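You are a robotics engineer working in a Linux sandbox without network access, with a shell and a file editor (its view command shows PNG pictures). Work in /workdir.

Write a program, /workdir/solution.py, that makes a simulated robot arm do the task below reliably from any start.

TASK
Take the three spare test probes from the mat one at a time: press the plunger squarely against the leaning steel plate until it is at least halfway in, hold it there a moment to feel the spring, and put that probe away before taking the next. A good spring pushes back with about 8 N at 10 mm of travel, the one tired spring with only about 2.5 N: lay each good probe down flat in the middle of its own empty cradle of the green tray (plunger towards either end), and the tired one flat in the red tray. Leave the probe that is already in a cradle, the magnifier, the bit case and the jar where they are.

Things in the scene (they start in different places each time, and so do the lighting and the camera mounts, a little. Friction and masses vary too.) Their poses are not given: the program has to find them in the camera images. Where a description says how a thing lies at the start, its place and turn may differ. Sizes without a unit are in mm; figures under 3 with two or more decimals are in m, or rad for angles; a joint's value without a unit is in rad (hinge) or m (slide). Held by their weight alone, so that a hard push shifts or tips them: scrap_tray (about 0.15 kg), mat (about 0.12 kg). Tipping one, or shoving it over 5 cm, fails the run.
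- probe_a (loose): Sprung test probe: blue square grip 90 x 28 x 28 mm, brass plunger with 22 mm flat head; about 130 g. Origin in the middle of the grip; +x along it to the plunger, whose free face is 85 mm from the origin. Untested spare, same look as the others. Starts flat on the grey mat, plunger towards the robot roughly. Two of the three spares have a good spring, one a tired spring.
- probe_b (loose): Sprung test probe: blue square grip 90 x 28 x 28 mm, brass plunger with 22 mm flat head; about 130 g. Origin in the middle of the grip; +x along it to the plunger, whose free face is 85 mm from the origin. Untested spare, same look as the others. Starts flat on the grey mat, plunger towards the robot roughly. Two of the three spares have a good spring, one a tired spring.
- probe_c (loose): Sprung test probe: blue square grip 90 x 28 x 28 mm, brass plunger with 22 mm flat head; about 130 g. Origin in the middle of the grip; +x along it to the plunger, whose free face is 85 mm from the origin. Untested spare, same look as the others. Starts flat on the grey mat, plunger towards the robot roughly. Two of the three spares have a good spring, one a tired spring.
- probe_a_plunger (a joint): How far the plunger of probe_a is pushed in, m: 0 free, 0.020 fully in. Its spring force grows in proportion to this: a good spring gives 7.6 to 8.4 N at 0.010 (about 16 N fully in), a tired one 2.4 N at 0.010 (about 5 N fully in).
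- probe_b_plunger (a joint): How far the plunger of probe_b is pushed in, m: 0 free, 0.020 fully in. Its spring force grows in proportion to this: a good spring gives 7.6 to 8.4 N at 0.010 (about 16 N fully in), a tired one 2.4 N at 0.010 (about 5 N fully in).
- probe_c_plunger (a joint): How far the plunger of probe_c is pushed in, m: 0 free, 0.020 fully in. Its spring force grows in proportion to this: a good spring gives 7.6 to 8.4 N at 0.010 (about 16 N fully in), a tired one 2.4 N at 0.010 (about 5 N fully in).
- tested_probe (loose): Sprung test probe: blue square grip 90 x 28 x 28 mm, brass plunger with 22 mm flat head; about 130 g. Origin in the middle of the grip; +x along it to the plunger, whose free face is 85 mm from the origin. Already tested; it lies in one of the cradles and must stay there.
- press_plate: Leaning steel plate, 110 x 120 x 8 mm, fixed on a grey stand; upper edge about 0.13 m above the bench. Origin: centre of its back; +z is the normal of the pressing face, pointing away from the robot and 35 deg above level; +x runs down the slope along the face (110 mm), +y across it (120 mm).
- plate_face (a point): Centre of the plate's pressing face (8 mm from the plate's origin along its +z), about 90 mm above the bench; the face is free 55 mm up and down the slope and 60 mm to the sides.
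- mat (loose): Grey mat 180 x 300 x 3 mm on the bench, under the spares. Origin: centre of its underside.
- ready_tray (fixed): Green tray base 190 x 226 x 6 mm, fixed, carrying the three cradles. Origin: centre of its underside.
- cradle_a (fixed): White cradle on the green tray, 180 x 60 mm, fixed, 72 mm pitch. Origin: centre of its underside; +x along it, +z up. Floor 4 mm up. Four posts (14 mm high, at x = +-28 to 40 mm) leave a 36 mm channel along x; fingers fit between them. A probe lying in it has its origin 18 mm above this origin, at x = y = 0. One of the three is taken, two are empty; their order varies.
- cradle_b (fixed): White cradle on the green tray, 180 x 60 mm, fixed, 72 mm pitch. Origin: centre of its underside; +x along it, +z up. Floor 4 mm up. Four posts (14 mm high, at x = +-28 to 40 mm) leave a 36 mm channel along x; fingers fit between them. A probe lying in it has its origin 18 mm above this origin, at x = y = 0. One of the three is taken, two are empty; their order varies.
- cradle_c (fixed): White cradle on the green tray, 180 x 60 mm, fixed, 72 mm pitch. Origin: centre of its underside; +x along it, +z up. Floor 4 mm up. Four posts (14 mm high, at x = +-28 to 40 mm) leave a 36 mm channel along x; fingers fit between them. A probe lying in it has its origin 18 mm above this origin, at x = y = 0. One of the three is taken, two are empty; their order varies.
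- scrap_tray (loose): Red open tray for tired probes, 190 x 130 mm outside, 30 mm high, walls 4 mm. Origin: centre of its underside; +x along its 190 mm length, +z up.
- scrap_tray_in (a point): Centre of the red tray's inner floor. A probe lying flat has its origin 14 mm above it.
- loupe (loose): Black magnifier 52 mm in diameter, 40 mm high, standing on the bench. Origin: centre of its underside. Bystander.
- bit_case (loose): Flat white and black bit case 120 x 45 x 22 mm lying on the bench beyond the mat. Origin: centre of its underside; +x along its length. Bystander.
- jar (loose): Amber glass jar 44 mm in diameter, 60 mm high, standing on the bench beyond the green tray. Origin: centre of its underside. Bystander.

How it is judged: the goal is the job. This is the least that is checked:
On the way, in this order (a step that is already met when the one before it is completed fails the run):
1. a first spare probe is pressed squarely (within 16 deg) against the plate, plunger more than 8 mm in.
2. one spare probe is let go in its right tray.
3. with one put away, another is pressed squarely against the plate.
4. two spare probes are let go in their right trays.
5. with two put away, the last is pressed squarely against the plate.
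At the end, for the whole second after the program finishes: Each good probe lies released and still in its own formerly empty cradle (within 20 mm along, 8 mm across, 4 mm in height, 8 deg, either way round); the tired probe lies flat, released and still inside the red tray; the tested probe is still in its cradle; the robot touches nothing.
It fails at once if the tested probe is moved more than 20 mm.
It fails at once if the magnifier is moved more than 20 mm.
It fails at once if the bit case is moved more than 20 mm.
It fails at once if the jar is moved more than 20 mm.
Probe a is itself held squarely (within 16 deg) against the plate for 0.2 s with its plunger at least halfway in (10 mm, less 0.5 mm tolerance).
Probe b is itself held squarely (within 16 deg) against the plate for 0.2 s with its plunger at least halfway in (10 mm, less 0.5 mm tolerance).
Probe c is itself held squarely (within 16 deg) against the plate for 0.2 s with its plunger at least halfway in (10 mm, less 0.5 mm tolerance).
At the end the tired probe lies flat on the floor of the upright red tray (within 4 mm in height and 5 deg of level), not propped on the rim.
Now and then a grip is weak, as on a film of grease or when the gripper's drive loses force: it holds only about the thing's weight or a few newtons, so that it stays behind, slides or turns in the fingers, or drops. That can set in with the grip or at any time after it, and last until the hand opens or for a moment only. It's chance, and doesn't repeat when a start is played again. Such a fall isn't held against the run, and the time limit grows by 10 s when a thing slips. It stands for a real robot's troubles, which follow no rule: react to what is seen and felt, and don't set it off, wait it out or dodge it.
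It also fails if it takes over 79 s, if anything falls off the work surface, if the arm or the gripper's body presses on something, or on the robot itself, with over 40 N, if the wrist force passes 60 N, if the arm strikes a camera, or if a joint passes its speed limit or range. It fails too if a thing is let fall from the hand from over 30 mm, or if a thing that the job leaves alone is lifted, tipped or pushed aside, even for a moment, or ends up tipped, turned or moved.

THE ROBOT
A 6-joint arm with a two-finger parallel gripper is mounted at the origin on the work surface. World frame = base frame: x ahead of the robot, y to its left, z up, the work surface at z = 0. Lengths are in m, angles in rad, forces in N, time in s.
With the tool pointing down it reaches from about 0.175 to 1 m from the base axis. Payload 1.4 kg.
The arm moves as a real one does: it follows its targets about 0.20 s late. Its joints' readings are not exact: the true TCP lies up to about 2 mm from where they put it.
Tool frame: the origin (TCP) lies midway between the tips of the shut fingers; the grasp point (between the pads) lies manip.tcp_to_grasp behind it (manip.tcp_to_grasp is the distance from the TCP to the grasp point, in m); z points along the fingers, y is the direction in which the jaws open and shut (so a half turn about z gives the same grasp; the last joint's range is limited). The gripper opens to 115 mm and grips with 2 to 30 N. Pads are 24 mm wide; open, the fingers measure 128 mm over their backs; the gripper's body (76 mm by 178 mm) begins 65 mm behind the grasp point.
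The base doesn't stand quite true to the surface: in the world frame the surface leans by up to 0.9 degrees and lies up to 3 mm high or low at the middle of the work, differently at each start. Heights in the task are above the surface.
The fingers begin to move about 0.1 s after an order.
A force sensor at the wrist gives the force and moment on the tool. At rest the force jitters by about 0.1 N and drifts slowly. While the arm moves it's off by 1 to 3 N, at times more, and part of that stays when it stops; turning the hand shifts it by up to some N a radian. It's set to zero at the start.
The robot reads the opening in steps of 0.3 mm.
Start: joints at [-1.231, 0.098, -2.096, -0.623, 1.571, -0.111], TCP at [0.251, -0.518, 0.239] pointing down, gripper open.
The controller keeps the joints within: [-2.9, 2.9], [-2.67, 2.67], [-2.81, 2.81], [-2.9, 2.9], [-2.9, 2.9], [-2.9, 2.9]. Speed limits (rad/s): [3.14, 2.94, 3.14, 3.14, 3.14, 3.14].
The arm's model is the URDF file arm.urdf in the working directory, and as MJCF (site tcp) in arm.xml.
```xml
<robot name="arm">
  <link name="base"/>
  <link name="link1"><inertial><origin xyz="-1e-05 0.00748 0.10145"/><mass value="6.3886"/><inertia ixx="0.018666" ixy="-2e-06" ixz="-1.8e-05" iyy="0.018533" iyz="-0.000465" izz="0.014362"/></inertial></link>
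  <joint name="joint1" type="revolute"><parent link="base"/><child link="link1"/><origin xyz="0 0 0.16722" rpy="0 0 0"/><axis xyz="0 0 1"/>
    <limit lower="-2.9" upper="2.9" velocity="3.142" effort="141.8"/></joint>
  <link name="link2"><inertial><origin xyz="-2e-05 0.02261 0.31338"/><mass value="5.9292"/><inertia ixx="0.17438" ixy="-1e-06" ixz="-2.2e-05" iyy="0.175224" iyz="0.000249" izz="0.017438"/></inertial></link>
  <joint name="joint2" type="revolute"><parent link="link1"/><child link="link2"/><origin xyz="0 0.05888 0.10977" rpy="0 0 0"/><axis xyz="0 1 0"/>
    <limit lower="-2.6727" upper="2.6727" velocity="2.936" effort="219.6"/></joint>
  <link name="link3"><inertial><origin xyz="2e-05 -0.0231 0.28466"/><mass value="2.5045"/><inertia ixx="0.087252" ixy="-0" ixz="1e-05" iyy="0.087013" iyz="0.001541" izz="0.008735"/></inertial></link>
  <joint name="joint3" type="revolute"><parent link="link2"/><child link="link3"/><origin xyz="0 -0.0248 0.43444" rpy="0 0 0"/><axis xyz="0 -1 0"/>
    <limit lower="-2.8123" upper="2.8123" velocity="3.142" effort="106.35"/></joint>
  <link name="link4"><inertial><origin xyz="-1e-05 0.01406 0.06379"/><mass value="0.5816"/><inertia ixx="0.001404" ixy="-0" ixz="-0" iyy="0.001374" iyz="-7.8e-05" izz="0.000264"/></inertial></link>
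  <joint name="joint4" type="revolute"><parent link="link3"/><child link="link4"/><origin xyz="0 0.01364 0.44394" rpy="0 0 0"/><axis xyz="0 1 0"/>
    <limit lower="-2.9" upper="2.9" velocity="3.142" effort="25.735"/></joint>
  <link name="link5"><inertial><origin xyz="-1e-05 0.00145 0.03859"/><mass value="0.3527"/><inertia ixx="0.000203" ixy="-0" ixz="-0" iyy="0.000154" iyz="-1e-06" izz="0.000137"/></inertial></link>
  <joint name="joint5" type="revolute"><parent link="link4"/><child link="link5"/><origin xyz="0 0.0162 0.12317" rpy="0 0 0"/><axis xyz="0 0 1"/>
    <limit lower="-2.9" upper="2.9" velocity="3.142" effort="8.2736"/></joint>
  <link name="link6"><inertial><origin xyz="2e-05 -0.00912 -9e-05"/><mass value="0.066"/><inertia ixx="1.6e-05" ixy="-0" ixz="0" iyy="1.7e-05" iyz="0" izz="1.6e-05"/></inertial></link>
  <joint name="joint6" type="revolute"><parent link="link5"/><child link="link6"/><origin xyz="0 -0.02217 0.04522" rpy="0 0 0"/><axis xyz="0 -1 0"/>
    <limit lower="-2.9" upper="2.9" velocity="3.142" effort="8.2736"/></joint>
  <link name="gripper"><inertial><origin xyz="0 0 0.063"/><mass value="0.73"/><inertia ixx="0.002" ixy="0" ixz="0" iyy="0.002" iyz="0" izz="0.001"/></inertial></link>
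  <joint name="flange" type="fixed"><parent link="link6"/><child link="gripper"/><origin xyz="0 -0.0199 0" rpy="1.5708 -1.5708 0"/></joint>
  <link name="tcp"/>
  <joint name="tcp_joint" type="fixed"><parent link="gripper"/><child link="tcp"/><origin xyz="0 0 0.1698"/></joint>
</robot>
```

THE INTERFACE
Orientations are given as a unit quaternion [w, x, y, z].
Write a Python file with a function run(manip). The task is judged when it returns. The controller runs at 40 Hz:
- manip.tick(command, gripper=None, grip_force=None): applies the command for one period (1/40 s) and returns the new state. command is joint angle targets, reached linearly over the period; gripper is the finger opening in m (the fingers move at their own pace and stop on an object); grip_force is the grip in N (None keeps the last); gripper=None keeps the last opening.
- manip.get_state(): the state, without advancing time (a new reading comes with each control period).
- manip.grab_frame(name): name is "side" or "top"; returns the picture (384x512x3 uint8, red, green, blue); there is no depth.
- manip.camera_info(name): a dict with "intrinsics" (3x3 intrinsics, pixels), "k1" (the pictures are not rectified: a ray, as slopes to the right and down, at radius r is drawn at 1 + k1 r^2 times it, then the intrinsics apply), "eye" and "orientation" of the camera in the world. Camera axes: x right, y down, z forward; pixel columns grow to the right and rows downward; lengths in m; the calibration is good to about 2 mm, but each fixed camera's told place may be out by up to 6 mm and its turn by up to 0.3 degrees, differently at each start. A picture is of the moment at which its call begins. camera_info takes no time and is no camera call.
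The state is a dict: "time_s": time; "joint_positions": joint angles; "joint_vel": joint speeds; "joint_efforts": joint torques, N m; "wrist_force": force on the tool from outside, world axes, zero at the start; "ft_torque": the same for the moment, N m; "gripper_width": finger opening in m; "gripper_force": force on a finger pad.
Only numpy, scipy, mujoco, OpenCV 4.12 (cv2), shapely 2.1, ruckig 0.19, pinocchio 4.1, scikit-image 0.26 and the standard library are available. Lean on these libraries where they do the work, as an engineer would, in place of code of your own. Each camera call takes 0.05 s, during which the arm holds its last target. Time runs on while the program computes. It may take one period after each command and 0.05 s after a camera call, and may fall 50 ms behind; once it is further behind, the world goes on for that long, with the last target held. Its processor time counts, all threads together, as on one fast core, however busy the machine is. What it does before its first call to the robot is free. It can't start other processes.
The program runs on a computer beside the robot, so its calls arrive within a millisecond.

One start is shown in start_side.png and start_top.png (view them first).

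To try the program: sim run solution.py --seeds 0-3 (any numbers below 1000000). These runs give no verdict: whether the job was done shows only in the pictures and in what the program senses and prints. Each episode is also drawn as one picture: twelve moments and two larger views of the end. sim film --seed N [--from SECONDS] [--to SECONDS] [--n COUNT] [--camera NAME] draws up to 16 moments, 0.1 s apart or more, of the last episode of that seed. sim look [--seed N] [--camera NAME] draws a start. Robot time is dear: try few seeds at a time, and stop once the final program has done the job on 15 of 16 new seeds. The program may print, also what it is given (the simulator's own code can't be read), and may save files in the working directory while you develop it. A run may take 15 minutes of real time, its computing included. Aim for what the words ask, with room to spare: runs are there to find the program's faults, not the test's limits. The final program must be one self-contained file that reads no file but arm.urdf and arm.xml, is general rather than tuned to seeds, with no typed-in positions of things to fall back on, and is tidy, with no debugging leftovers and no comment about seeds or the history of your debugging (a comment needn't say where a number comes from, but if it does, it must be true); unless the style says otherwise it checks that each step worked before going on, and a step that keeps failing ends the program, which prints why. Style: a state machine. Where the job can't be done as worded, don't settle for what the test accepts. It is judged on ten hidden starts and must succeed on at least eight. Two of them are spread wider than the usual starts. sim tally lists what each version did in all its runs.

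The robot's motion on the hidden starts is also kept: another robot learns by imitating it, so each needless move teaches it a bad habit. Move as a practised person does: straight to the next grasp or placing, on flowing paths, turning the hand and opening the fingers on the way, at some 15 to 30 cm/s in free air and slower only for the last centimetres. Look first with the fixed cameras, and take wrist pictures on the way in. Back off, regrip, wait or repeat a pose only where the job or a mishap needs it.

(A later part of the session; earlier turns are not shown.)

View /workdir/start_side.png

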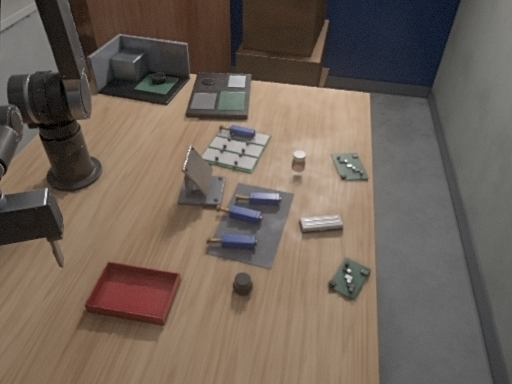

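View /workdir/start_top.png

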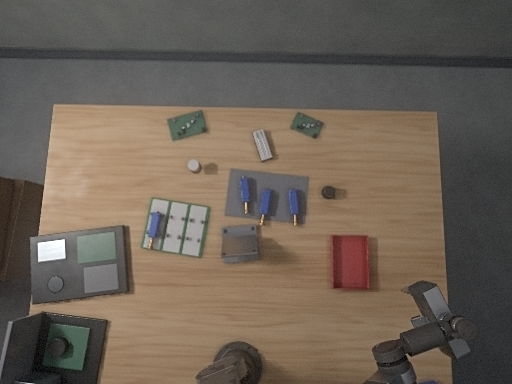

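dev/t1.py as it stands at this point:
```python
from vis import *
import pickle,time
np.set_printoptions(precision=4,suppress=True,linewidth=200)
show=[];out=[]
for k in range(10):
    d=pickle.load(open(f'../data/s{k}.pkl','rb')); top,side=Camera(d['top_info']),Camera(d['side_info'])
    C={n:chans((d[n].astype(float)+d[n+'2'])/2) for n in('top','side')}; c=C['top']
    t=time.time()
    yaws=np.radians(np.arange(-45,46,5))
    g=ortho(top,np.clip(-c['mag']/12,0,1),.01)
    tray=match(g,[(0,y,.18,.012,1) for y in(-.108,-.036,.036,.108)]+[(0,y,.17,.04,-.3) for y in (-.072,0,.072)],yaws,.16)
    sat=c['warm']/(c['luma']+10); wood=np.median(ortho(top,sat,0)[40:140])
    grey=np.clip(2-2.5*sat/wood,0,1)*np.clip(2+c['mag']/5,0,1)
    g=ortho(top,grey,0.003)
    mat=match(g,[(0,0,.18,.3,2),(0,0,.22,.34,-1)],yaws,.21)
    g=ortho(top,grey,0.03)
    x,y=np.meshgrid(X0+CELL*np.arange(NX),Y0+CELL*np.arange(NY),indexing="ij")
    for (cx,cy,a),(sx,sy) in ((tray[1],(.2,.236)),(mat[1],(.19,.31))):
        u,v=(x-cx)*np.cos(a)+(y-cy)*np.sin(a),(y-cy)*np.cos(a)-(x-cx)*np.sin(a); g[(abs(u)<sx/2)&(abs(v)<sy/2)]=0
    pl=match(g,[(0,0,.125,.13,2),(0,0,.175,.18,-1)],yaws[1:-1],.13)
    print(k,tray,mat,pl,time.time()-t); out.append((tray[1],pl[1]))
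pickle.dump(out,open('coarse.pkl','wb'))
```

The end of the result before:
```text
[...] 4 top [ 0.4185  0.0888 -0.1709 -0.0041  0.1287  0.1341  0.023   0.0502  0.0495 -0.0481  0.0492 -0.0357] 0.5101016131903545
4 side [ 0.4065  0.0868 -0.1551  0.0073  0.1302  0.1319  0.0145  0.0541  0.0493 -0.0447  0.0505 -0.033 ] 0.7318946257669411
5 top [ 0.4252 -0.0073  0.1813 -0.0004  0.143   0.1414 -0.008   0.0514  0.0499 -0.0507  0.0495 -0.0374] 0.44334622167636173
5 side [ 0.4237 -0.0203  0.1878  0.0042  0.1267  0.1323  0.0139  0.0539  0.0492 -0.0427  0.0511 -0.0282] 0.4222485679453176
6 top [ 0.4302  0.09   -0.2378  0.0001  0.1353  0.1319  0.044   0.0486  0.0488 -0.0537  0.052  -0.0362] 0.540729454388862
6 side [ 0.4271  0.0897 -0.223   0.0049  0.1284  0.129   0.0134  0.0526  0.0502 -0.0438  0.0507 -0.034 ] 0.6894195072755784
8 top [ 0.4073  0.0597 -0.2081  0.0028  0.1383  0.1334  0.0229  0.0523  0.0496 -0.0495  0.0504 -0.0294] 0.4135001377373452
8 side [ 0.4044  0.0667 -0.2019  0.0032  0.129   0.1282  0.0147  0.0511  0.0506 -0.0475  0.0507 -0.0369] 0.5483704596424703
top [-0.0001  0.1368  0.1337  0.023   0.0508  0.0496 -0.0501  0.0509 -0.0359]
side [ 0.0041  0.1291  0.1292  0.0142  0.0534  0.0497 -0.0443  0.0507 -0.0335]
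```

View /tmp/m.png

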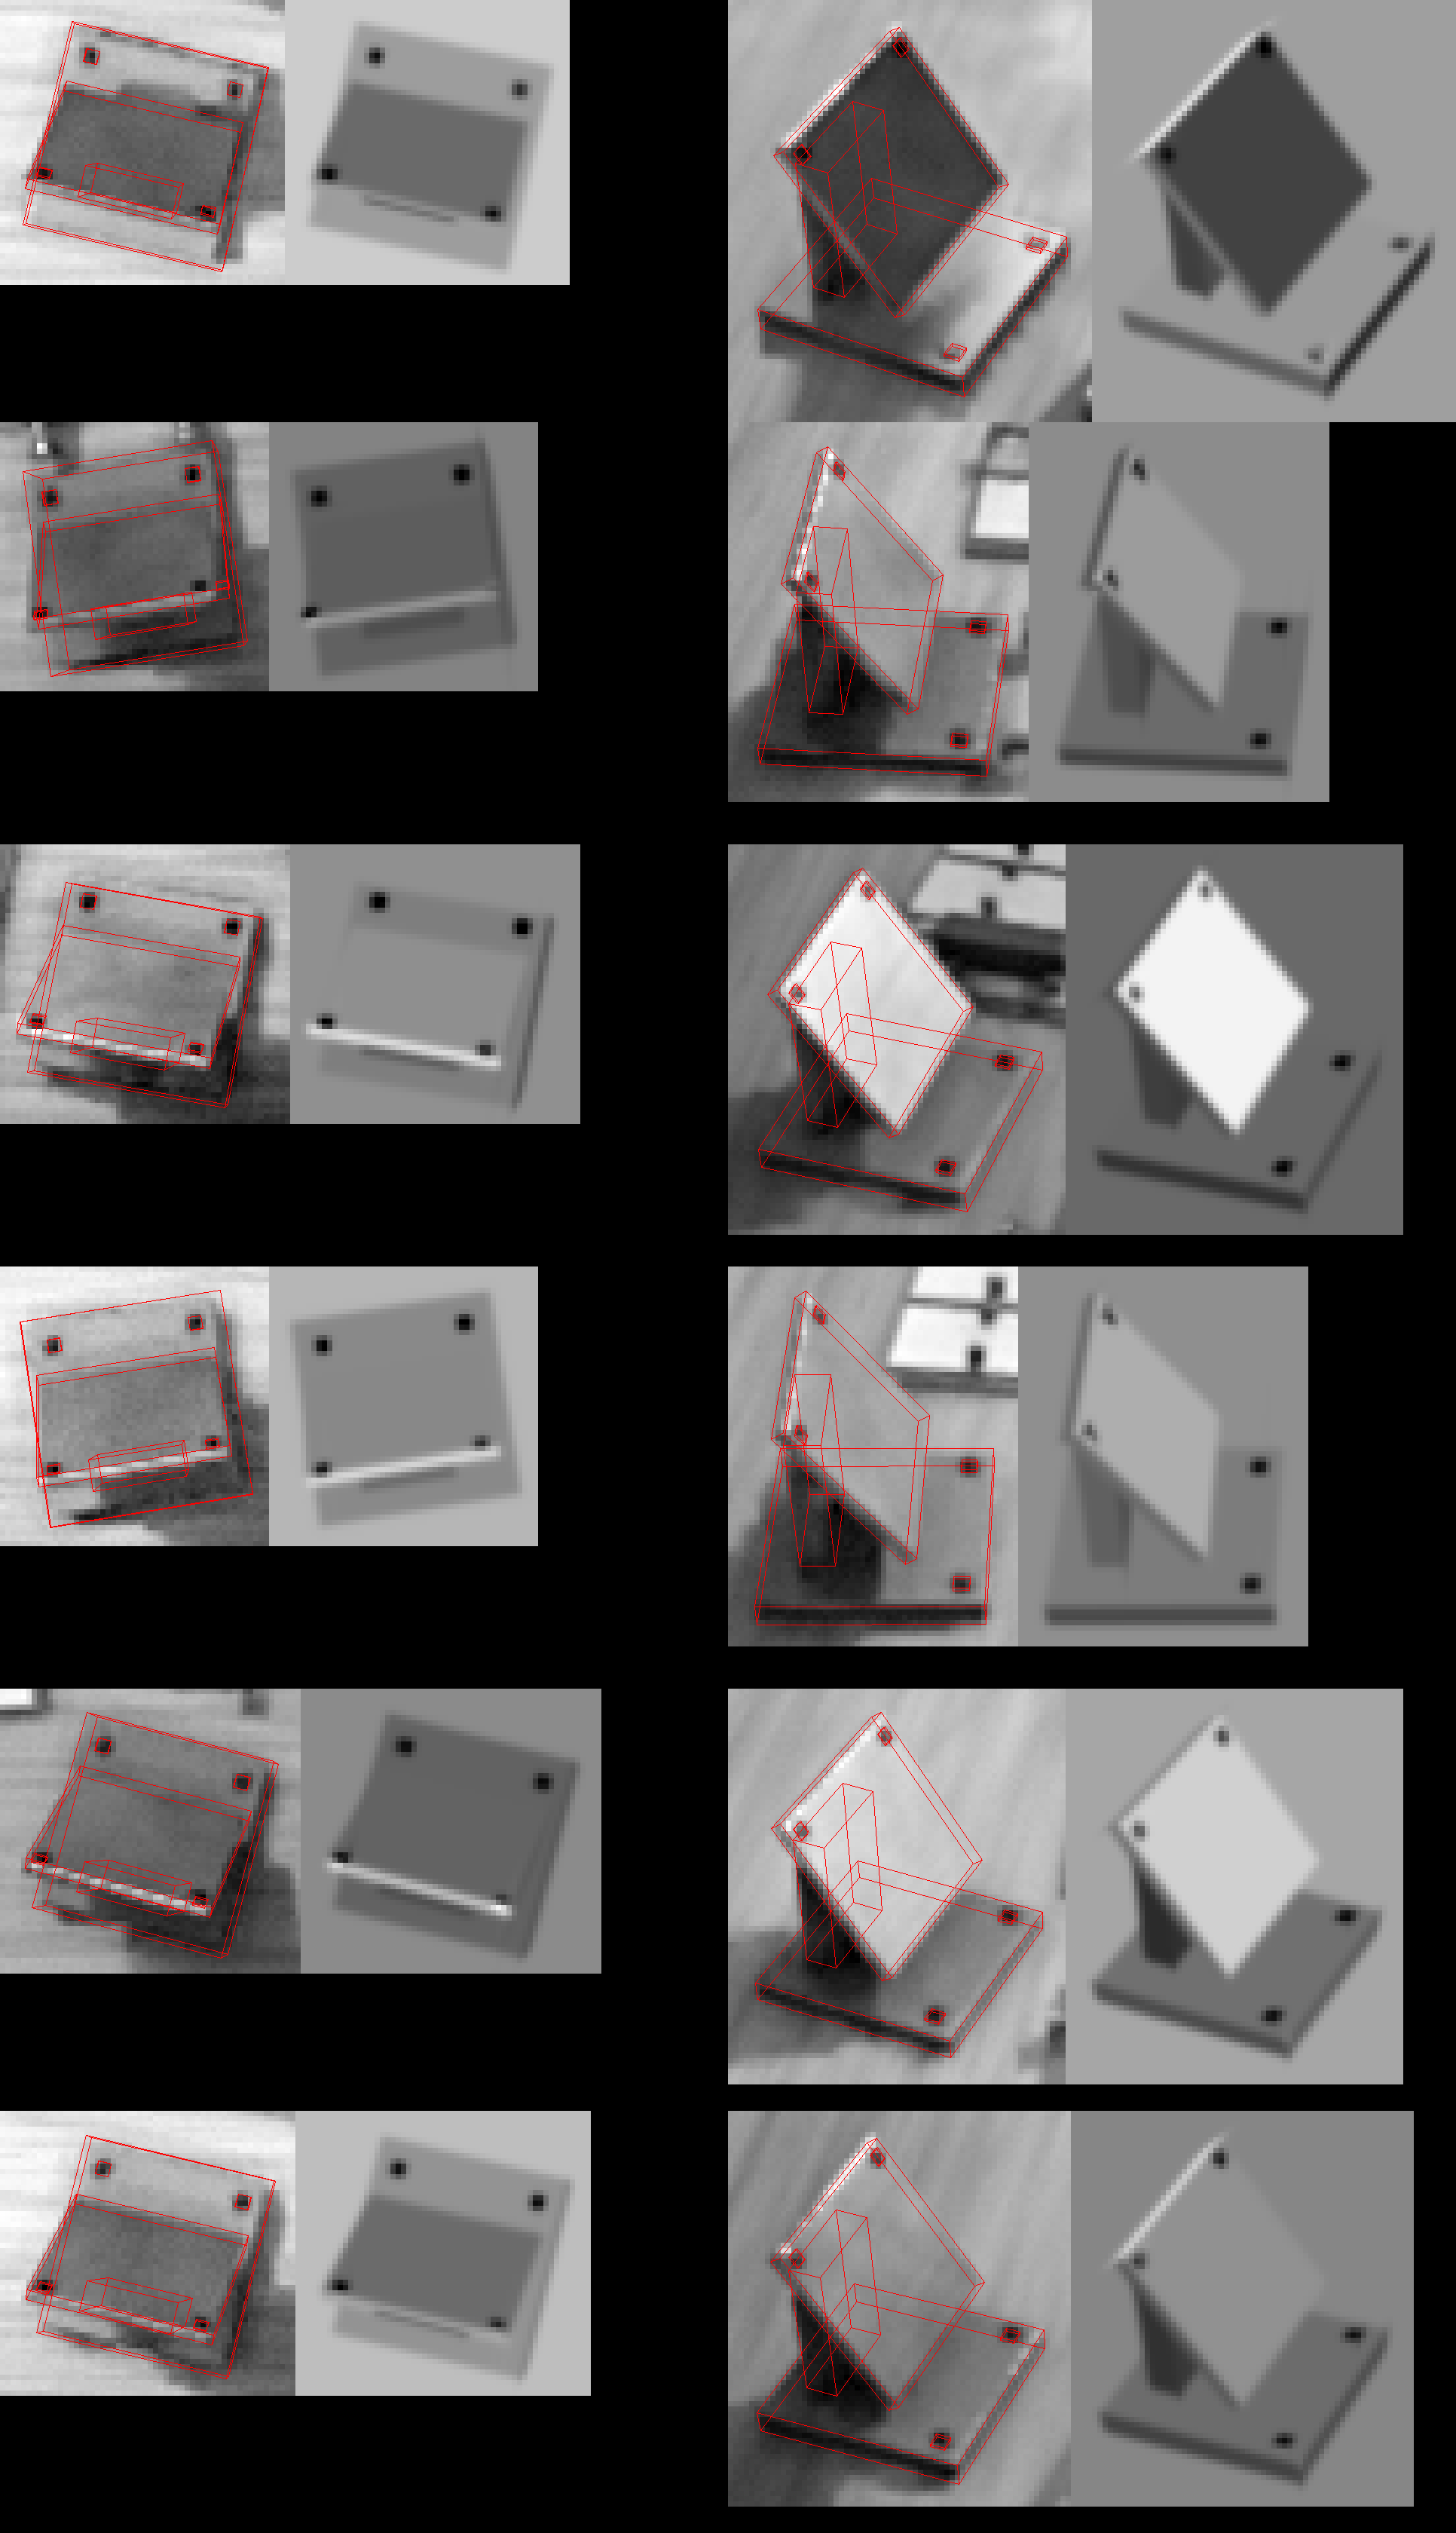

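```bash
cd /workdir; python3 -c "
import pinocchio as pin,numpy as np
np.set_printoptions(precision=3,suppress=True)
m=pin.buildModelFromUrdf('arm.urdf');d=m.createData();f=m.getFrameId('tcp')
q=np.array([-1.231, 0.098, -2.096, -0.623, 1.571, -0.111])
pin.framesForwardKinematics(m,d,q);print(d.oMf[f].homogeneous)
for q1,q6 in((0,0),(0,.5),(.5,0)):
  q[0]=q1;q[5]=q6;pin.framesForwardKinematics(m,d,q);print(d.oMf[f].homogeneous,[d.oMi[i].translation for i in range(3,7)])
"
```

```text
[[ 0.436 -0.9    0.     0.251]
 [-0.9   -0.436  0.    -0.517]
 [-0.    -0.    -1.     0.238]
 [ 0.     0.     0.     1.   ]]
[[ 1.    -0.    -0.     0.571]
 [-0.    -1.     0.     0.064]
 [-0.    -0.    -1.     0.238]
 [ 0.     0.     0.     1.   ]] [array([0.043, 0.034, 0.709]), array([0.403, 0.048, 0.45 ]), array([0.526, 0.064, 0.45 ]), array([0.571, 0.064, 0.428])]
[[ 0.878 -0.479 -0.     0.571]
 [-0.479 -0.878  0.     0.064]
 [-0.    -0.    -1.     0.238]
 [ 0.     0.     0.     1.   ]] [array([0.043, 0.034, 0.709]), array([0.403, 0.048, 0.45 ]), array([0.526, 0.064, 0.45 ]), array([0.571, 0.064, 0.428])]
[[ 0.878  0.479 -0.     0.471]
 [ 0.479 -0.878  0.     0.33 ]
 [-0.    -0.    -1.     0.238]
 [ 0.     0.     0.     1.   ]] [array([0.021, 0.05 , 0.709]), array([0.331, 0.235, 0.45 ]), array([0.431, 0.308, 0.45 ]), array([0.471, 0.33 , 0.428])]
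```

```bash
cd /workdir; cat > dev/part1.py <<'E'
"""Test three sprung probes against a leaning plate and sort them into their trays.

Box models of the things are fitted to the pictures of both fixed cameras. A Kalman filter
merges these sightings with sightings of the probe in the hand, which ties the cameras to the
arm and shows whether the probe has slipped. A state machine (class Job) does the work.

Frames. Probe: +x runs from the plunger to the tail. Plate: origin on the bench below the
centre of the face, +x out of the face. Hand: origin at the grasp point, +z up the fingers,
y across the jaws; a hand pose is written (x, y, z, yaw, pitch).
"""
import cv2
import numpy as np
import pinocchio as pin
from scipy.optimize import least_squares
from scipy.spatial.transform import Rotation
from scipy.special import ndtr

cv2.setNumThreads(1)

DT = 1 / 40
EYE = np.eye(4)
UP = np.array([0.0, 0.0, 1.0])

PROBE_SIZE = (0.090, 0.028, 0.028)
PROBE_REACH = 0.085                     # from the probe's origin to the plunger's free face
PLATE_RISE = np.radians(35)
CRADLE_Y = (-0.072, 0.0, 0.072)
ON_MAT, IN_CRADLE, IN_SCRAP = 0.017, 0.024, 0.018   # height of a lying probe's origin


class Failure(Exception):
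    """The job cannot go on."""


# ---------------------------------------------------------------- geometry

def pose(xyz=(0, 0, 0), rotvec=(0, 0, 0)):
    T = np.eye(4)
    T[:3, :3] = pin.exp3(np.array(rotvec, float))
    T[:3, 3] = xyz
    return T


def upright(x, y, z, yaw=0.0, pitch=0.0):
    """Pose without roll: turned by yaw, then pitched about its own y axis."""
    cy, sy, cp, sp = np.cos(yaw), np.sin(yaw), np.cos(pitch), np.sin(pitch)
    return np.array([[cy * cp, -sy, cy * sp, x], [sy * cp, cy, sy * sp, y],
                     [-sp, 0, cp, z], [0, 0, 0, 1]])


def wrap(angle, period=2 * np.pi):
    return (angle + period / 2) % period - period / 2


def coordinates(T, near_yaw=0.0):
    """Inverse of upright(), with the yaw taken nearest to near_yaw."""
    yaw = near_yaw + wrap(np.arctan2(-T[0, 1], T[1, 1]) - near_yaw)
    return np.array([*T[:3, 3], yaw, np.arctan2(-T[2, 0], T[2, 2])])


def apply(T, points):
    return np.asarray(points) @ T[:3, :3].T + T[:3, 3]


inv = np.linalg.inv
HALF_TURN = upright(0, 0, 0, np.pi)
FACE = upright(0, 0, 0.090, 0, -PLATE_RISE)      # in the plate frame; its x is the face's normal

CORNERS = np.array([(x, y, z) for x in (-.5, .5) for y in (-.5, .5) for z in (-.5, .5)])
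QUADS = np.array([(0, 1, 3, 2), (4, 6, 7, 5), (0, 4, 5, 1), (2, 3, 7, 6), (0, 2, 6, 4), (1, 5, 7, 3)])


def box(centre, size, T=EYE):
    return apply(T, CORNERS * size + centre)


# Models are lists of boxes in painting order: later ones hide earlier ones.
SIDES = (-1, 1)
GRIP = np.array([box((0, 0, 0), PROBE_SIZE)])
PLUNGER = np.array([box((-0.063, 0, 0), (0.036, 0.011, 0.011)), box((-0.083, 0, 0), (0.004, 0.02, 0.02))])
STAND = np.array(
    [box((0.0035, 0, 0.006), (0.13, 0.13, 0.012))]
    + [box((0.0535, 0.05 * s, 0.013), (0.009, 0.009, 0.002)) for s in SIDES]
    + [box((-0.034, 0, 0.056), (0.02, 0.06, 0.088)), box((-0.004, 0, 0), (0.008, 0.12, 0.11), FACE)]
    + [box((0.0005, 0.05 * s, 0.045), (0.001, 0.008, 0.008), FACE) for s in SIDES])
READY_TRAY = np.array(
    [box((0, 0, 0.003), (0.19, 0.226, 0.006))]
    + [box((0, y, 0.008), (0.18, 0.06, 0.004)) for y in CRADLE_Y[::-1]])
SCRAP_TRAY = np.array([box((0, 0, 0.015), (0.19, 0.13, 0.03))])


def fingers(opening):
    return np.array([box((0, s * (opening / 2 + 0.004), 0.0268), (0.024, 0.008, 0.0765)) for s in SIDES])


PALM = np.array([box((0, 0, 0.11), (0.076, 0.178, 0.09))])


# ---------------------------------------------------------------- pictures

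class Camera:
    def __init__(self, info):
        K = np.asarray(info["intrinsics"])
        self.focal, self.centre, self.k1 = np.diag(K)[:2], K[:2, 2], info["k1"]
        self.told = pose(info["eye"], Rotation.from_quat(np.roll(info["orientation"], -1)).as_rotvec())
        self.pose = self.told

    def corrected(self, correction):
        return self.told @ pose(correction[:3], correction[3:])

    def project(self, points, T=None):
        T = self.pose if T is None else T
        local = (points - T[:3, 3]) @ T[:3, :3]
        ray = local[..., :2] / local[..., 2:]
        return ray * (1 + self.k1 * (ray * ray).sum(-1, keepdims=True)) * self.focal + self.centre

    def visible_quads(self, boxes):
        """For each box, which of its six faces look towards the camera."""
        centres = boxes[:, QUADS].mean(2)
        out, view = centres - boxes.mean(1, keepdims=True), self.pose[:3, 3] - centres
        return (out * view).sum(2) > 0.03 * np.linalg.norm(out, axis=2) * np.linalg.norm(view, axis=2)


class Picture:
    """One frame, split into brightness (sharp) and colour differences (blurred, but quiet)."""
    LUMA_BLUR, COLOUR_BLUR = 0.7, 1.35

    def __init__(self, camera, frame):
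        red, green, blue = cv2.split(np.float32(frame))
        self.camera = camera
        self.luma = 0.299 * red + 0.587 * green + 0.114 * blue
        self.warm = red - blue
        self.magenta = (red + blue) / 2 - green      # near zero on wood, brass and greys


def paint(camera, boxes, visible, pixels, blur):
    """Blurred share of each pixel taken by each visible face, and the share left free."""
    owner, quad = np.nonzero(visible)
    corners = camera.project(boxes)[owner[:, None], QUADS[quad]]
    normals = (np.roll(corners, -1, 1) - corners)[..., ::-1] * (1, -1)
    normals /= (np.linalg.norm(normals, axis=2, keepdims=True) + 1e-9) * blur
    inside = ndtr(normals @ pixels - (normals * corners).sum(2, keepdims=True))
    cover = np.maximum(inside[:, :2] + inside[:, 2:] - 1, 0).prod(1)
    free = np.ones(pixels.shape[1])
    for index in range(len(boxes) - 1, -1, -1):
        mine = owner == index
        taken = cover[mine].sum(0)
        cover[mine] *= free
        free = free * np.maximum(1 - taken, 0)
    return cover, free


class Fit:
    """Fits a moving box model, among still boxes, to some channels of a picture.

    Every face gets the flat colour that suits it best. With edges=True differences between
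    neighbouring pixels are compared, so that shading and soft shadows hardly count.
    """

    def __init__(self, camera, channels, blur, model, start, steps,
                 behind=(), front=(), edges=False, margin=5, noise=3.0):
        self.camera, self.blur, self.model, self.edges = camera, blur, model, edges
        start, steps = np.array(start, float), np.array(steps, float)
        boxes = model(start)
        self.visible = camera.visible_quads(boxes)
        outline = camera.project(boxes.reshape(-1, 3))
        low = np.maximum(outline.min(0) - margin, 0).astype(int)
        high = np.minimum(outline.max(0) + margin + 1, channels[0].shape[::-1]).astype(int)
        if (high - low).min() < 2 * margin:
            raise Failure("a thing lies outside the pictures")
        grid = np.mgrid[low[1]:high[1], low[0]:high[0]]
        mask = np.zeros(grid.shape[1:], np.uint8)
        cv2.fillConvexPoly(mask, cv2.convexHull(np.int32(np.round(outline - low))), 1)
        mask = cv2.dilate(mask, np.ones((2 * margin + 1,) * 2, np.uint8)) > 0
        rows, columns = grid[:, mask]
        self.pixels = np.array([columns, rows], float)
        number = np.cumsum(mask).reshape(mask.shape) - 1
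        down, across = mask[1:] & mask[:-1], mask[:, 1:] & mask[:, :-1]
        self.pairs = (np.r_[number[1:][down], number[:, 1:][across]],
                      np.r_[number[:-1][down], number[:, :-1][across]])
        self.behind, self.front = self.still(behind), self.still(front)
        self.seen = self.compared(np.array([channel[rows, columns] for channel in channels], float))

        result = least_squares(lambda x: self.residual(start + x * steps), np.zeros(len(start)),
                               loss="soft_l1", f_scale=noise, max_nfev=12, xtol=1e-2, ftol=1e-3)
        self.x = start + result.x * steps
        self.error = np.sqrt(np.mean(self.residual(self.x) ** 2))
        self.explained = 1 - self.error ** 2 / (self.seen.var(1).mean() + 1e-9)

    def still(self, models):
        if not len(models):
            return np.zeros((0, self.pixels.shape[1])), 1.0
        boxes = np.concatenate(models)
        outlines = self.camera.project(boxes)
        near = ((outlines.max(1) > self.pixels.min(1) - 3) & (outlines.min(1) < self.pixels.max(1) + 3)).all(1)
        cover, free = paint(self.camera, boxes[near], self.camera.visible_quads(boxes[near]), self.pixels, self.blur)
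        return cover[cover.sum(1) > 0.5], free

    def compared(self, rows):
        return rows[:, self.pairs[0]] - rows[:, self.pairs[1]] if self.edges else rows

    def residual(self, x):
        cover, free = paint(self.camera, self.model(x), self.visible, self.pixels, self.blur)
        cover = cover * self.front[1]
        layers = self.compared(np.vstack([cover, self.front[0], self.behind[0] * free * self.front[1],
                                          np.ones(len(free))]))
        colours = np.linalg.solve(layers @ layers.T + 0.02 * np.eye(len(layers)), layers @ self.seen.T)
        self.area = cover.sum()
        self.contrast = cover.sum(1) @ colours[:len(cover), 0] / (self.area + 1e-9)
        return (colours.T @ layers - self.seen).ravel()


class Plan:
    """The bench within the arm's reach as seen from straight above."""
    CELL = 0.004
    X, Y = np.meshgrid(np.arange(0.15, 0.95, CELL), np.arange(-0.65, 0.65, CELL), indexing="ij")

    def __init__(self, camera, height):
        self.pixels = np.float32(camera.project(np.dstack([self.X, self.Y, np.full_like(self.X, height)])))

    def __call__(self, channel):
        return cv2.remap(channel, self.pixels, None, cv2.INTER_LINEAR, borderMode=cv2.BORDER_REPLICATE)

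    @classmethod
    def rectangle(cls, x, y, place, size):
        along = (x - place[0]) * np.cos(place[2]) + (y - place[1]) * np.sin(place[2])
        across = (y - place[1]) * np.cos(place[2]) - (x - place[0]) * np.sin(place[2])
        return (np.clip((size[0] / 2 - abs(along)) / cls.CELL + 0.5, 0, 1)
                * np.clip((size[1] / 2 - abs(across)) / cls.CELL + 0.5, 0, 1))

    @classmethod
    def match(cls, image, rectangles, yaws, what, least):
        """Best (x, y, yaw) of a pattern of weighted rectangles (x, y, length, width, weight)."""
        reach = int(max(np.hypot(abs(x) + a / 2, abs(y) + b / 2) for x, y, a, b, _ in rectangles) / cls.CELL)
        gx, gy = np.mgrid[-reach:reach + 1, -reach:reach + 1] * cls.CELL
        image = cv2.copyMakeBorder(np.float32(image), *[reach] * 4, cv2.BORDER_REPLICATE)
        found = []
        for yaw in np.radians(yaws):
            pattern = sum(weight * cls.rectangle(gx, gy, (*apply(upright(0, 0, 0, yaw), (x, y, 0))[:2], yaw), size)
                          for x, y, *size, weight in rectangles)
            scores = cv2.matchTemplate(image, np.float32(pattern / pattern[pattern > 0].sum()), cv2.TM_CCORR)
            _, score, _, (j, i) = cv2.minMaxLoc(scores)
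            found.append((score, cls.X[i, j], cls.Y[i, j], yaw))
        score, *place = max(found)
        if DEBUG: print(what, round(score, 2), np.round(place, 3))
        if score < least:
            raise Failure(f"the {what} is not to be seen")
        return np.array(place)

    @classmethod
    def blobs(cls, mask, least, most):
        """(x, y, yaw) of each patch whose area lies between the bounds."""
        count, labels, stats, _ = cv2.connectedComponentsWithStats(np.uint8(mask))
        found = []
        for label in range(1, count):
            if least < stats[label, cv2.CC_STAT_AREA] * cls.CELL ** 2 < most:
                points = np.array([cls.X[labels == label], cls.Y[labels == label]])
                spread = np.cov(points)
                yaw = np.arctan2(2 * spread[0, 1], spread[0, 0] - spread[1, 1]) / 2
                found.append(np.array([*points.mean(1), yaw]))
        return found


def find_probes(top):
    """Rough (x, y, yaw) of every blue grip in the top picture; the yaw is up to a half turn."""
    plan = Plan(top.camera, 0.025)
    blue = plan(top.warm) / (plan(cv2.GaussianBlur(top.luma, (0, 0), 1.3)) + 10) < -0.36
    return Plan.blobs(blue & (plan(top.magenta) > 4), 0.0012, 0.0055)


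def find_furniture(top):
    """Rough (x, y, yaw) of the green tray, the plate and the red tray in the top picture."""
    plan = Plan(top.camera, 0.01)
    magenta = plan(top.magenta)
    magenta -= np.median(magenta)
    ready = Plan.match(np.clip(-magenta / 10, 0, 1),
                       [(0, y, 0.18, 0.012, 1) for y in (-0.108, -0.036, 0.036, 0.108)]
                       + [(0, y, 0.17, 0.04, -0.42) for y in CRADLE_Y], range(-60, 61, 5), "green tray", 0.3)
    warmth = plan(top.warm) / (plan(cv2.GaussianBlur(top.luma, (0, 0), 1.3)) + 10)
    grey = np.clip(2 - 2.5 * warmth / np.median(warmth), 0, 1) * np.clip(3 + magenta / 5, 0, 1)
    grey *= 1 - Plan.rectangle(Plan.X, Plan.Y, ready, (0.2, 0.236))
    mat = Plan.match(grey, [(0, 0, 0.18, 0.3, 2.5), (0, 0, 0.22, 0.34, -1.5)], range(-60, 61, 6), "mat", 0.4)
    grey *= 1 - Plan.rectangle(Plan.X, Plan.Y, mat, (0.19, 0.31))
    # The steel face may mirror the wood, so the foot in front of it and behind it counts most.
    plate = Plan.match(grey, [(0.05, 0, 0.034, 0.125, 1), (-0.052, 0, 0.018, 0.125, 1),
                              (0.0035, 0, 0.13, 0.13, 1.1), (0.0035, 0, 0.18, 0.18, -0.8)],
                       range(-42, 43, 6), "plate", 0.3)
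    plan = Plan(top.camera, 0.02)
    red = Plan.blobs((plan(top.magenta) > 22) & (plan(top.warm) > 30), 0.018, 0.036)
    if len(red) != 1:
        raise Failure("the red tray is not to be seen")
    return ready, plate, red[0]


# ---------------------------------------------------------------- scene estimate

class Scene:
    """Kalman filter over the cameras' errors, the bench plane, the things and the held probe."""
    MIDDLE = (0.55, 0.0)            # where the bench's height is reckoned

    def __init__(self, cameras):
        self.cameras = cameras
        self.mean, self.cov, self.slots, self.heights = np.zeros(0), np.zeros((0, 0)), {}, {}
        for name in cameras:
            self.reset(name, np.zeros(6), [0.0035] * 3 + [0.003] * 3)
        self.reset("bench", np.zeros(3), [0.002, 0.009, 0.009])

    def reset(self, name, value, spread):
        if name not in self.slots:
            self.slots[name] = slice(len(self.mean), len(self.mean) + len(value))
            self.mean, self.cov = np.pad(self.mean, (0, len(value))), np.pad(self.cov, (0, len(value)))
        slot = self.slots[name]
        self.mean[slot] = value
        self.cov[slot, :] = self.cov[:, slot] = 0
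        self.cov[slot, slot] = np.diag(np.square(spread))

    def add(self, name, place, height=0.0):
        """Starts afresh with a thing that lies at about (x, y, yaw) with its origin at height."""
        self.reset(name, place, [0.03, 0.03, 0.3])
        self.heights[name] = height

    def value(self, name, state=None):
        return (self.mean if state is None else state)[self.slots[name]]

    def on_bench(self, place, height=0.0, state=None):
        level, roll, pitch = self.value("bench", state)
        x, y, yaw = place
        z = level + roll * (y - self.MIDDLE[1]) - pitch * (x - self.MIDDLE[0])
        return pose((x, y, z), (roll, pitch, 0)) @ upright(0, 0, height, yaw)

    def pose(self, name, state=None):
        return self.on_bench(self.value(name, state), self.heights[name], state)

    def update(self, names, mismatch, noise, gate=np.inf):
        """Drives mismatch(state) towards zero, unless it is over gate standard deviations."""
        miss = mismatch(self.mean)
        H = np.zeros((len(miss), len(self.mean)))
        for index in np.r_[tuple(self.slots[name] for name in names)]:
            nudged = self.mean.copy()
            nudged[index] += 1e-6
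            H[:, index] = (mismatch(nudged) - miss) / 1e-6
        weight = inv(H @ self.cov @ H.T + np.diag(np.square(noise)))
        surprise = np.sqrt(miss @ weight @ miss)
        if DEBUG: print("   upd", names, np.round(miss, 3), round(surprise, 1))
        if surprise > gate:
            return False
        gain = self.cov @ H.T @ weight
        self.mean = self.mean - gain @ miss
        self.cov = self.cov - gain @ H @ self.cov
        self.cov = (self.cov + self.cov.T) / 2
        for name, camera in self.cameras.items():
            camera.pose = camera.corrected(self.value(name))
        return True

    def sight(self, view, name, predicted, fitted, noise, gate=5.0):
        """Takes in that the pose predicted(state) appears in a view as the fitted pose does.

        The noise is that of the origin's column and row (pixels) and of the x axis' slant (rad).
        """
        camera = self.cameras[view]

        def image(T, eye):
            origin, ahead = camera.project(apply(T, [(0, 0, 0), (0.03, 0, 0)]), eye)
            return np.array([*origin, np.arctan2(*(ahead - origin)[::-1])])

        seen = image(fitted, camera.pose)

        def mismatch(state):
            miss = image(predicted(state), camera.corrected(self.value(view, state))) - seen
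            return np.array([miss[0], miss[1], wrap(miss[2])])

        return self.update((view, "bench", name), mismatch, noise, gate)
DEBUG = False
E
cat > dev/t4.py <<'E'
import part1; from part1 import *
import pickle,time,sys
np.set_printoptions(precision=4,suppress=True,linewidth=200)
part1.DEBUG=True
STEPS=(.003,.003,.04)
for k in range(10):
    d=pickle.load(open(f'../data/s{k}.pkl','rb')); t=time.time(); print('=====',k)
    cams={n:Camera(d[n+'_info']) for n in('top','side')}; P={n:Picture(cams[n],d[n]) for n in cams}
    sc=Scene(cams); ready,plate,red=find_furniture(P['top']); pr=find_probes(P['top']); assert len(pr)==4
    sc.add('ready',ready);sc.add('plate',plate);sc.add('scrap',red)
    for i,p in enumerate(pr): sc.add(i,p,IN_CRADLE if Plan.rectangle(p[0],p[1],ready,(.19,.226)) else ON_MAT)
    t1=time.time()
    tested=[i for i in range(4) if sc.heights[i]==IN_CRADLE][0]
    M=lambda n,m:apply(sc.pose(n),m)
    for v in cams:
        pic=P[v];cam=cams[v]
        def F(n,model,ch,blur,x=None,**kw):
            f=Fit(cam,ch,blur,lambda x:apply(sc.on_bench(x,sc.heights[n]),model),sc.value(n) if x is None else x,STEPS,**kw); print('  ',v,n,f.x,round(f.explained,2),round(f.error,2),round(f.contrast,1)); return f
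        def S(n,f,noise): sc.sight(v,n,lambda s:sc.pose(n,s),sc.on_bench(f.x,sc.heights[n]),noise)
        for i in sorted(range(4),key=lambda i:i==tested):
            oth=[M(j,GRIP) for j in range(4) if j!=i]
            f=F(i,GRIP,[pic.magenta],1.35,behind=[M('ready',READY_TRAY)]+oth,noise=2); S(i,f,(.25,.25,.015) if i!=tested else (.6,.6,.04))
        fr=[M(tested,GRIP),M(tested,PLUNGER),M('plate',STAND[4:5])]
        f=F('ready',READY_TRAY,[pic.magenta],1.35,front=fr,noise=2)
        f=F('ready',READY_TRAY,[pic.luma],.7,f.x,front=fr,edges=True,margin=3,noise=6); S('ready',f,(.2,.2,.006))
        f=F('plate',STAND,[pic.warm*2,cv2.GaussianBlur(pic.luma,(0,0),1.15)],1.35,edges=True,behind=[M('ready',READY_TRAY),M(tested,GRIP)],noise=2)
        f=F('plate',STAND,[pic.luma],.7,f.x,edges=True,margin=3,behind=[M('ready',READY_TRAY),M(tested,GRIP)],noise=4); S('plate',f,(.4,.4,.015))
        f=F('scrap',SCRAP_TRAY,[pic.magenta],1.35); S('scrap',f,(.8,.8,.03))
    print('tested in tray',(inv(sc.pose('ready'))@sc.pose(tested))[:3,3],sc.value('bench'),np.sqrt(np.diag(sc.cov))[12:18],t1-t,time.time()-t1)
E
cd dev;  OMP_NUM_THREADS=1 python3 t4.py > /tmp/o; head -150 /tmp/o; grep -E "^(tested|green|mat|plate)" /tmp/o
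```

```text
===== 0
green tray 0.76 [0.622 0.278 0.   ]
mat 0.92 [ 0.634 -0.062 -0.314]
plate 0.93 [ 0.426 -0.022 -0.209]
   top 1 [ 0.6264 -0.1474 -0.4765] 0.96 1.3 17.8
   upd ('top', 'bench', 1) [ 0.668 -0.479 -0.004] 0.1
   top 2 [ 0.6515 -0.0497 -0.5935] 0.96 1.25 16.9
   upd ('top', 'bench', 2) [ 0.74  -0.092 -0.014] 0.1
   top 3 [ 0.6717  0.0464 -0.3786] 0.97 1.17 17.2
   upd ('top', 'bench', 3) [ 0.727 -0.11  -0.002] 0.1
   top 0 [0.6168 0.2764 0.053 ] 0.98 1.74 14.7
   upd ('top', 'bench', 0) [-0.541 -0.335 -0.018] 0.1
   top ready [0.6184 0.2782 0.0289] 0.94 1.94 -8.1
   top ready [0.6199 0.2794 0.03  ] 0.65 10.81 33.4
   upd ('top', 'bench', 'ready') [ 0.41  -0.577  0.03 ] 0.1
   top plate [ 0.4272 -0.0254 -0.2353] 0.7 3.35 -77.7
   top plate [ 0.4273 -0.0255 -0.2347] 0.27 7.96 -20.7
   upd ('top', 'bench', 'plate') [-0.971  0.364 -0.025] 0.1
   top scrap [ 0.3762 -0.319  -0.0858] 0.95 3.43 35.8
   upd ('top', 'bench', 'scrap') [-0.056  0.193  0.006] 0.0
   side 1 [ 0.6221 -0.1482 -0.4852] 0.95 1.06 9.1
   upd ('side', 'bench', 1) [ 1.661  0.058 -0.009] 0.8
   side 2 [ 0.65   -0.0493 -0.5966] 0.94 0.96 8.1
   upd ('side', 'bench', 2) [-0.235  0.178 -0.002] 0.5
   side 3 [ 0.6702  0.0499 -0.4297] 0.91 1.22 8.3
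   upd ('side', 'bench', 3) [-0.285  0.827 -0.037] 2.6
   side 0 [0.6111 0.2818 0.0595] 0.93 1.0 7.6
   upd ('side', 'bench', 0) [0.844 1.242 0.004] 1.7
   side ready [0.6149 0.2731 0.038 ] 0.9 1.14 -4.8
   side ready [0.6131 0.2738 0.0333] 0.52 13.82 20.5
   upd ('side', 'bench', 'ready') [ 1.545 -0.432  0.001] 3.5
   side plate [ 0.4249 -0.026  -0.2281] 0.75 3.09 -61.5
   side plate [ 0.4255 -0.0264 -0.2195] 0.49 9.31 -45.9
   upd ('side', 'bench', 'plate') [0.247 0.123 0.009] 0.6
   side scrap [ 0.3745 -0.3198 -0.0857] 0.9 4.13 26.2
   upd ('side', 'bench', 'scrap') [ 0.452  0.586 -0.001] 0.5
tested in tray [-0.0019 -0.0003  0.024 ] [0.0001 0.0097 0.0076] [0.0019 0.0048 0.0057 0.0037 0.0043 0.0065] 0.24938344955444336 1.484431266784668
===== 1
green tray 0.73 [0.522 0.322 0.087]
mat 0.94 [ 0.65  -0.022  0.209]
plate 0.92 [0.414 0.074 0.209]
   top 1 [ 0.6365 -0.0195  0.1268] 0.98 1.02 17.5
   upd ('top', 'bench', 1) [ 0.068 -0.129 -0.023] 0.1
   top 2 [ 0.6526 -0.13    0.215 ] 0.98 0.97 17.3
   upd ('top', 'bench', 2) [-0.187 -0.093  0.006] 0.0
   top 3 [0.6639 0.059  0.0168] 0.95 1.58 17.9
   upd ('top', 'bench', 3) [ 0.327  0.064 -0.03 ] 0.1
   top 0 [0.5232 0.25   0.0611] 0.99 1.32 32.0
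   upd ('top', 'bench', 0) [-0.942  0.036 -0.014] 0.1
   top ready [0.5251 0.3225 0.0642] 0.96 1.56 -8.9
   top ready [0.5251 0.3243 0.0657] 0.63 9.85 23.7
   upd ('top', 'bench', 'ready') [ 0.596  0.824 -0.022] 0.1
   top plate [0.4138 0.0707 0.2226] 0.79 2.91 -78.0
   top plate [0.4135 0.0714 0.2193] 0.55 6.88 -17.9
   upd ('top', 'bench', 'plate') [-0.713 -0.122  0.01 ] 0.1
   top scrap [ 0.3581 -0.3561  0.0039] 0.95 4.36 42.8
   upd ('top', 'bench', 'scrap') [0.461 0.248 0.001] 0.1
   side 1 [ 0.6419 -0.0131  0.0964] 0.84 2.33 9.0
   upd ('side', 'bench', 1) [-2.138  1.326 -0.021] 1.5
   side 2 [ 0.6537 -0.1258  0.175 ] 0.89 1.91 8.3
   upd ('side', 'bench', 2) [ 0.396  0.673 -0.029] 1.9
   side 3 [0.668  0.0564 0.059 ] 0.87 2.3 13.0
   upd ('side', 'bench', 3) [-0.466 -1.212  0.028] 3.1
   side 0 [0.5235 0.262  0.0655] 0.94 1.75 13.5
   upd ('side', 'bench', 0) [0.239 1.355 0.003] 1.6
   side ready [0.5288 0.3095 0.0575] 0.94 1.54 -6.1
   side ready [0.5273 0.3093 0.0632] 0.44 11.56 16.7
   upd ('side', 'bench', 'ready') [ 1.032 -3.064 -0.003] 6.7
   side plate [0.4174 0.0548 0.2372] 0.74 2.91 -71.6
   side plate [0.4171 0.0559 0.2399] 0.56 5.95 -39.5
   upd ('side', 'bench', 'plate') [ 1.065 -3.849  0.014] 6.0
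   side scrap [ 0.3643 -0.3768 -0.0011] 0.93 4.45 35.2
   upd ('side', 'bench', 'scrap') [ 2.114 -8.927 -0.005] 5.6
tested in tray [-0.0076 -0.0732  0.024 ] [ 0.0003 -0.0122  0.0062] [0.0019 0.0066 0.0075 0.0037 0.0043 0.0071] 0.21011590957641602 1.3907444477081299
===== 2
green tray 0.95 [0.594 0.278 0.087]
mat 0.92 [ 0.654 -0.126 -0.209]
plate 0.73 [ 0.418  0.074 -0.105]
   top 1 [ 0.6093 -0.2297 -0.0392] 0.96 1.09 13.0
   upd ('top', 'bench', 1) [ 0.076 -0.313 -0.002] 0.0
   top 2 [ 0.627  -0.1128 -0.0129] 0.96 0.97 13.3
   upd ('top', 'bench', 2) [ 0.345 -0.735  0.005] 0.1
   top 3 [ 0.7086 -0.011  -0.1466] 0.94 1.5 15.2
   upd ('top', 'bench', 3) [ 0.434 -0.18  -0.   ] 0.1
   top 0 [0.5937 0.3484 0.0844] 0.99 1.26 20.9
   upd ('top', 'bench', 0) [-1.053 -0.378 -0.032] 0.2
   top ready [0.5933 0.2787 0.08  ] 0.95 1.62 -5.3
   top ready [0.5943 0.2803 0.0788] 0.66 8.35 19.6
   upd ('top', 'bench', 'ready') [ 0.62   0.098 -0.009] 0.1
   top plate [ 0.4201  0.0739 -0.0626] 0.68 3.14 -49.1
   top plate [ 0.4213  0.0745 -0.0632] 0.37 6.91 -24.5
   upd ('top', 'bench', 'plate') [0.105 0.927 0.041] 0.2
   top scrap [ 0.3989 -0.3479  0.1206] 0.91 4.18 29.3
   upd ('top', 'bench', 'scrap') [ 0.335 -0.08   0.031] 0.1
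   side 1 [ 0.6149 -0.2227 -0.0504] 0.93 1.24 8.4
   upd ('side', 'bench', 1) [-2.675  1.692 -0.008] 1.3
   side 2 [ 0.6305 -0.1109 -0.0355] 0.93 1.16 9.1
   upd ('side', 'bench', 2) [-0.248 -0.148 -0.017] 0.9
   side 3 [ 0.7122 -0.0116 -0.1508] 0.95 1.1 10.2
   upd ('side', 'bench', 3) [-0.09  -0.712 -0.003] 1.3
   side 0 [0.5961 0.3605 0.1424] 0.94 1.29 9.8
   upd ('side', 'bench', 0) [-0.165  1.333  0.031] 1.6
   side ready [0.5961 0.2838 0.0797] 0.95 1.26 -5.0
   side ready [0.5961 0.283  0.0797] 0.55 11.3 12.2
   upd ('side', 'bench', 'ready') [ 0.424  0.081 -0.   ] 0.9
   side plate [ 0.4225  0.0763 -0.0401] 0.7 3.64 -56.6
   side plate [ 0.4227  0.0767 -0.035 ] 0.52 9.44 -57.6
   upd ('side', 'bench', 'plate') [0.528 0.098 0.019] 1.3
   side scrap [ 0.4007 -0.3449  0.1174] 0.89 3.73 22.4
   upd ('side', 'bench', 'scrap') [ 0.512  0.309 -0.001] 0.4
tested in tray [0.0057 0.0693 0.024 ] [ 0.0002 -0.0034  0.0093] [0.0019 0.0047 0.0055 0.0036 0.0042 0.0064] 0.1854100227355957 0.9815013408660889
===== 3
green tray 0.86 [0.558 0.314 0.087]
mat 0.95 [0.654 0.026 0.105]
plate 0.93 [0.458 0.054 0.105]
   top 1 [0.6145 0.1279 0.2046] 0.97 1.13 16.9
   upd ('top', 'bench', 1) [ 0.573 -0.199 -0.043] 0.2
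   top 2 [0.6232 0.029  0.2214] 0.97 1.11 16.7
   upd ('top', 'bench', 2) [ 0.214 -0.24  -0.007] 0.0
   top 3 [ 0.6484 -0.0752 -0.0886] 0.96 1.32 17.3
   upd ('top', 'bench', 3) [ 0.41  -0.352  0.01 ] 0.1
   top 0 [0.5519 0.3093 0.1342] 0.98 1.9 3.2
   upd ('top', 'bench', 0) [-0.458  0.534  0.005] 0.1
   top ready [0.5546 0.3117 0.1111] 0.95 1.83 -8.4
   top ready [0.556  0.3133 0.111 ] 0.55 10.04 27.8
   upd ('top', 'bench', 'ready') [-0.184 -0.52   0.024] 0.1
   top plate [0.4584 0.0514 0.1305] 0.62 3.81 -77.7
   top plate [0.4587 0.0524 0.132 ] 0.27 8.16 -10.1
   upd ('top', 'bench', 'plate') [-0.427  0.209  0.027] 0.1
   top scrap [ 0.4473 -0.2748 -0.0494] 0.93 3.81 31.9
   upd ('top', 'bench', 'scrap') [ 0.3    0.093 -0.014] 0.1
   side 1 [0.6029 0.1275 0.1989] 0.94 1.43 10.4
   upd ('side', 'bench', 1) [ 3.634  0.448 -0.004] 1.6
   side 2 [0.6183 0.0265 0.2234] 0.96 0.91 9.9
   upd ('side', 'bench', 2) [ 0.131 -0.457  0.001] 0.9
   side 3 [ 0.6457 -0.0769 -0.109 ] 0.97 0.81 9.8
   upd ('side', 'bench', 3) [-0.691 -0.258 -0.015] 1.5
   side 0 [0.546 0.308 0.121] 0.94 1.25 9.5
   upd ('side', 'bench', 0) [ 0.352  0.138 -0.008] 0.4
   side ready [0.5497 0.3102 0.1097] 0.92 1.52 -6.0
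   side ready [0.5497 0.3095 0.1112] 0.49 10.1 14.4
   upd ('side', 'bench', 'ready') [ 0.597 -0.207 -0.001] 1.5
   side plate [0.4539 0.0513 0.1391] 0.68 2.83 -63.7
   side plate [0.4536 0.0535 0.1338] 0.42 6.1 -8.4
   upd ('side', 'bench', 'plate') [ 0.198  0.636 -0.001] 1.1
   side scrap [ 0.4449 -0.2766 -0.0561] 0.84 4.31 19.9
   upd ('side', 'bench', 'scrap') [-0.144 -0.035 -0.007] 0.2
tested in tray [-0.0042 -0.0028  0.024 ] [0.0001 0.0039 0.0072] [0.0019 0.0053 0.0059 0.0037 0.0043 0.0065] 0.20723390579223633 1.165804147720337
===== 4
green tray 0.92 [ 0.47   0.302 -0.175]
green tray 0.76 [0.622 0.278 0.   ]
mat 0.92 [ 0.634 -0.062 -0.314]
plate 0.93 [ 0.426 -0.022 -0.209]
tested in tray [-0.0019 -0.0003  0.024 ] [0.0001 0.0097 0.0076] [0.0019 0.0048 0.0057 0.0037 0.0043 0.0065] 0.24938344955444336 1.484431266784668
green tray 0.73 [0.522 0.322 0.087]
mat 0.94 [ 0.65  -0.022  0.209]
plate 0.92 [0.414 0.074 0.209]
tested in tray [-0.0076 -0.0732  0.024 ] [ 0.0003 -0.0122  0.0062] [0.0019 0.0066 0.0075 0.0037 0.0043 0.0071] 0.21011590957641602 1.3907444477081299
green tray 0.95 [0.594 0.278 0.087]
mat 0.92 [ 0.654 -0.126 -0.209]
plate 0.73 [ 0.418  0.074 -0.105]
tested in tray [0.0057 0.0693 0.024 ] [ 0.0002 -0.0034  0.0093] [0.0019 0.0047 0.0055 0.0036 0.0042 0.0064] 0.1854100227355957 0.9815013408660889
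green tray 0.86 [0.558 0.314 0.087]
mat 0.95 [0.654 0.026 0.105]
plate 0.93 [0.458 0.054 0.105]
tested in tray [-0.0042 -0.0028  0.024 ] [0.0001 0.0039 0.0072] [0.0019 0.0053 0.0059 0.0037 0.0043 0.0065] 0.20723390579223633 1.165804147720337
green tray 0.92 [ 0.47   0.302 -0.175]
mat 0.91 [ 0.614 -0.034 -0.209]
plate 0.91 [ 0.418  0.09  -0.209]
tested in tray [-0.0051 -0.0734  0.024 ] [ 0.0001 -0.0046 -0.0029] [0.0019 0.0052 0.0059 0.0036 0.0042 0.0065] 0.18825435638427734 1.395322322845459
green tray 0.96 [0.474 0.25  0.087]
mat 0.92 [ 0.63  -0.066 -0.209]
plate 0.94 [ 0.422 -0.01   0.209]
tested in tray [0.0063 0.0705 0.024 ] [-0.0006 -0.0057  0.0027] [0.0019 0.0051 0.0055 0.0036 0.0041 0.0063] 0.16287469863891602 1.1834626197814941
green tray 0.95 [0.602 0.294 0.087]
mat 0.9 [ 0.63  -0.054  0.105]
plate 0.9 [ 0.43   0.094 -0.209]
tested in tray [-0.0022  0.0705  0.024 ] [-0.0004  0.006   0.0065] [0.0019 0.0049 0.0057 0.0037 0.0042 0.0064] 0.19318127632141113 1.2506985664367676
green tray 0.82 [0.598 0.25  0.087]
mat 0.93 [ 0.598 -0.11  -0.419]
plate 0.77 [0.418 0.066 0.   ]
tested in tray [-0.0066 -0.0724  0.024 ] [-0.0007  0.014   0.0061] [0.0019 0.0048 0.0057 0.0036 0.0042 0.0064] 0.2044684886932373 1.3579926490783691
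green tray 0.95 [0.606 0.326 0.175]
mat 0.91 [ 0.602 -0.018 -0.209]
plate 0.91 [ 0.41   0.062 -0.209]
tested in tray [-0.0072 -0.0723  0.024 ] [ 0.0003  0.0056 -0.0003] [0.0019 0.005  0.006  0.0037 0.0044 0.0066] 0.1758875846862793 1.0340228080749512
green tray 0.97 [0.51  0.266 0.087]
mat 0.93 [ 0.654 -0.13  -0.105]
plate 0.88 [0.454 0.042 0.   ]
tested in tray [ 0.0038 -0.0737  0.024 ] [ 0.0001 -0.0147 -0.0058] [0.0019 0.005  0.0056 0.0036 0.0041 0.0063] 0.17430734634399414 1.2157087326049805
```

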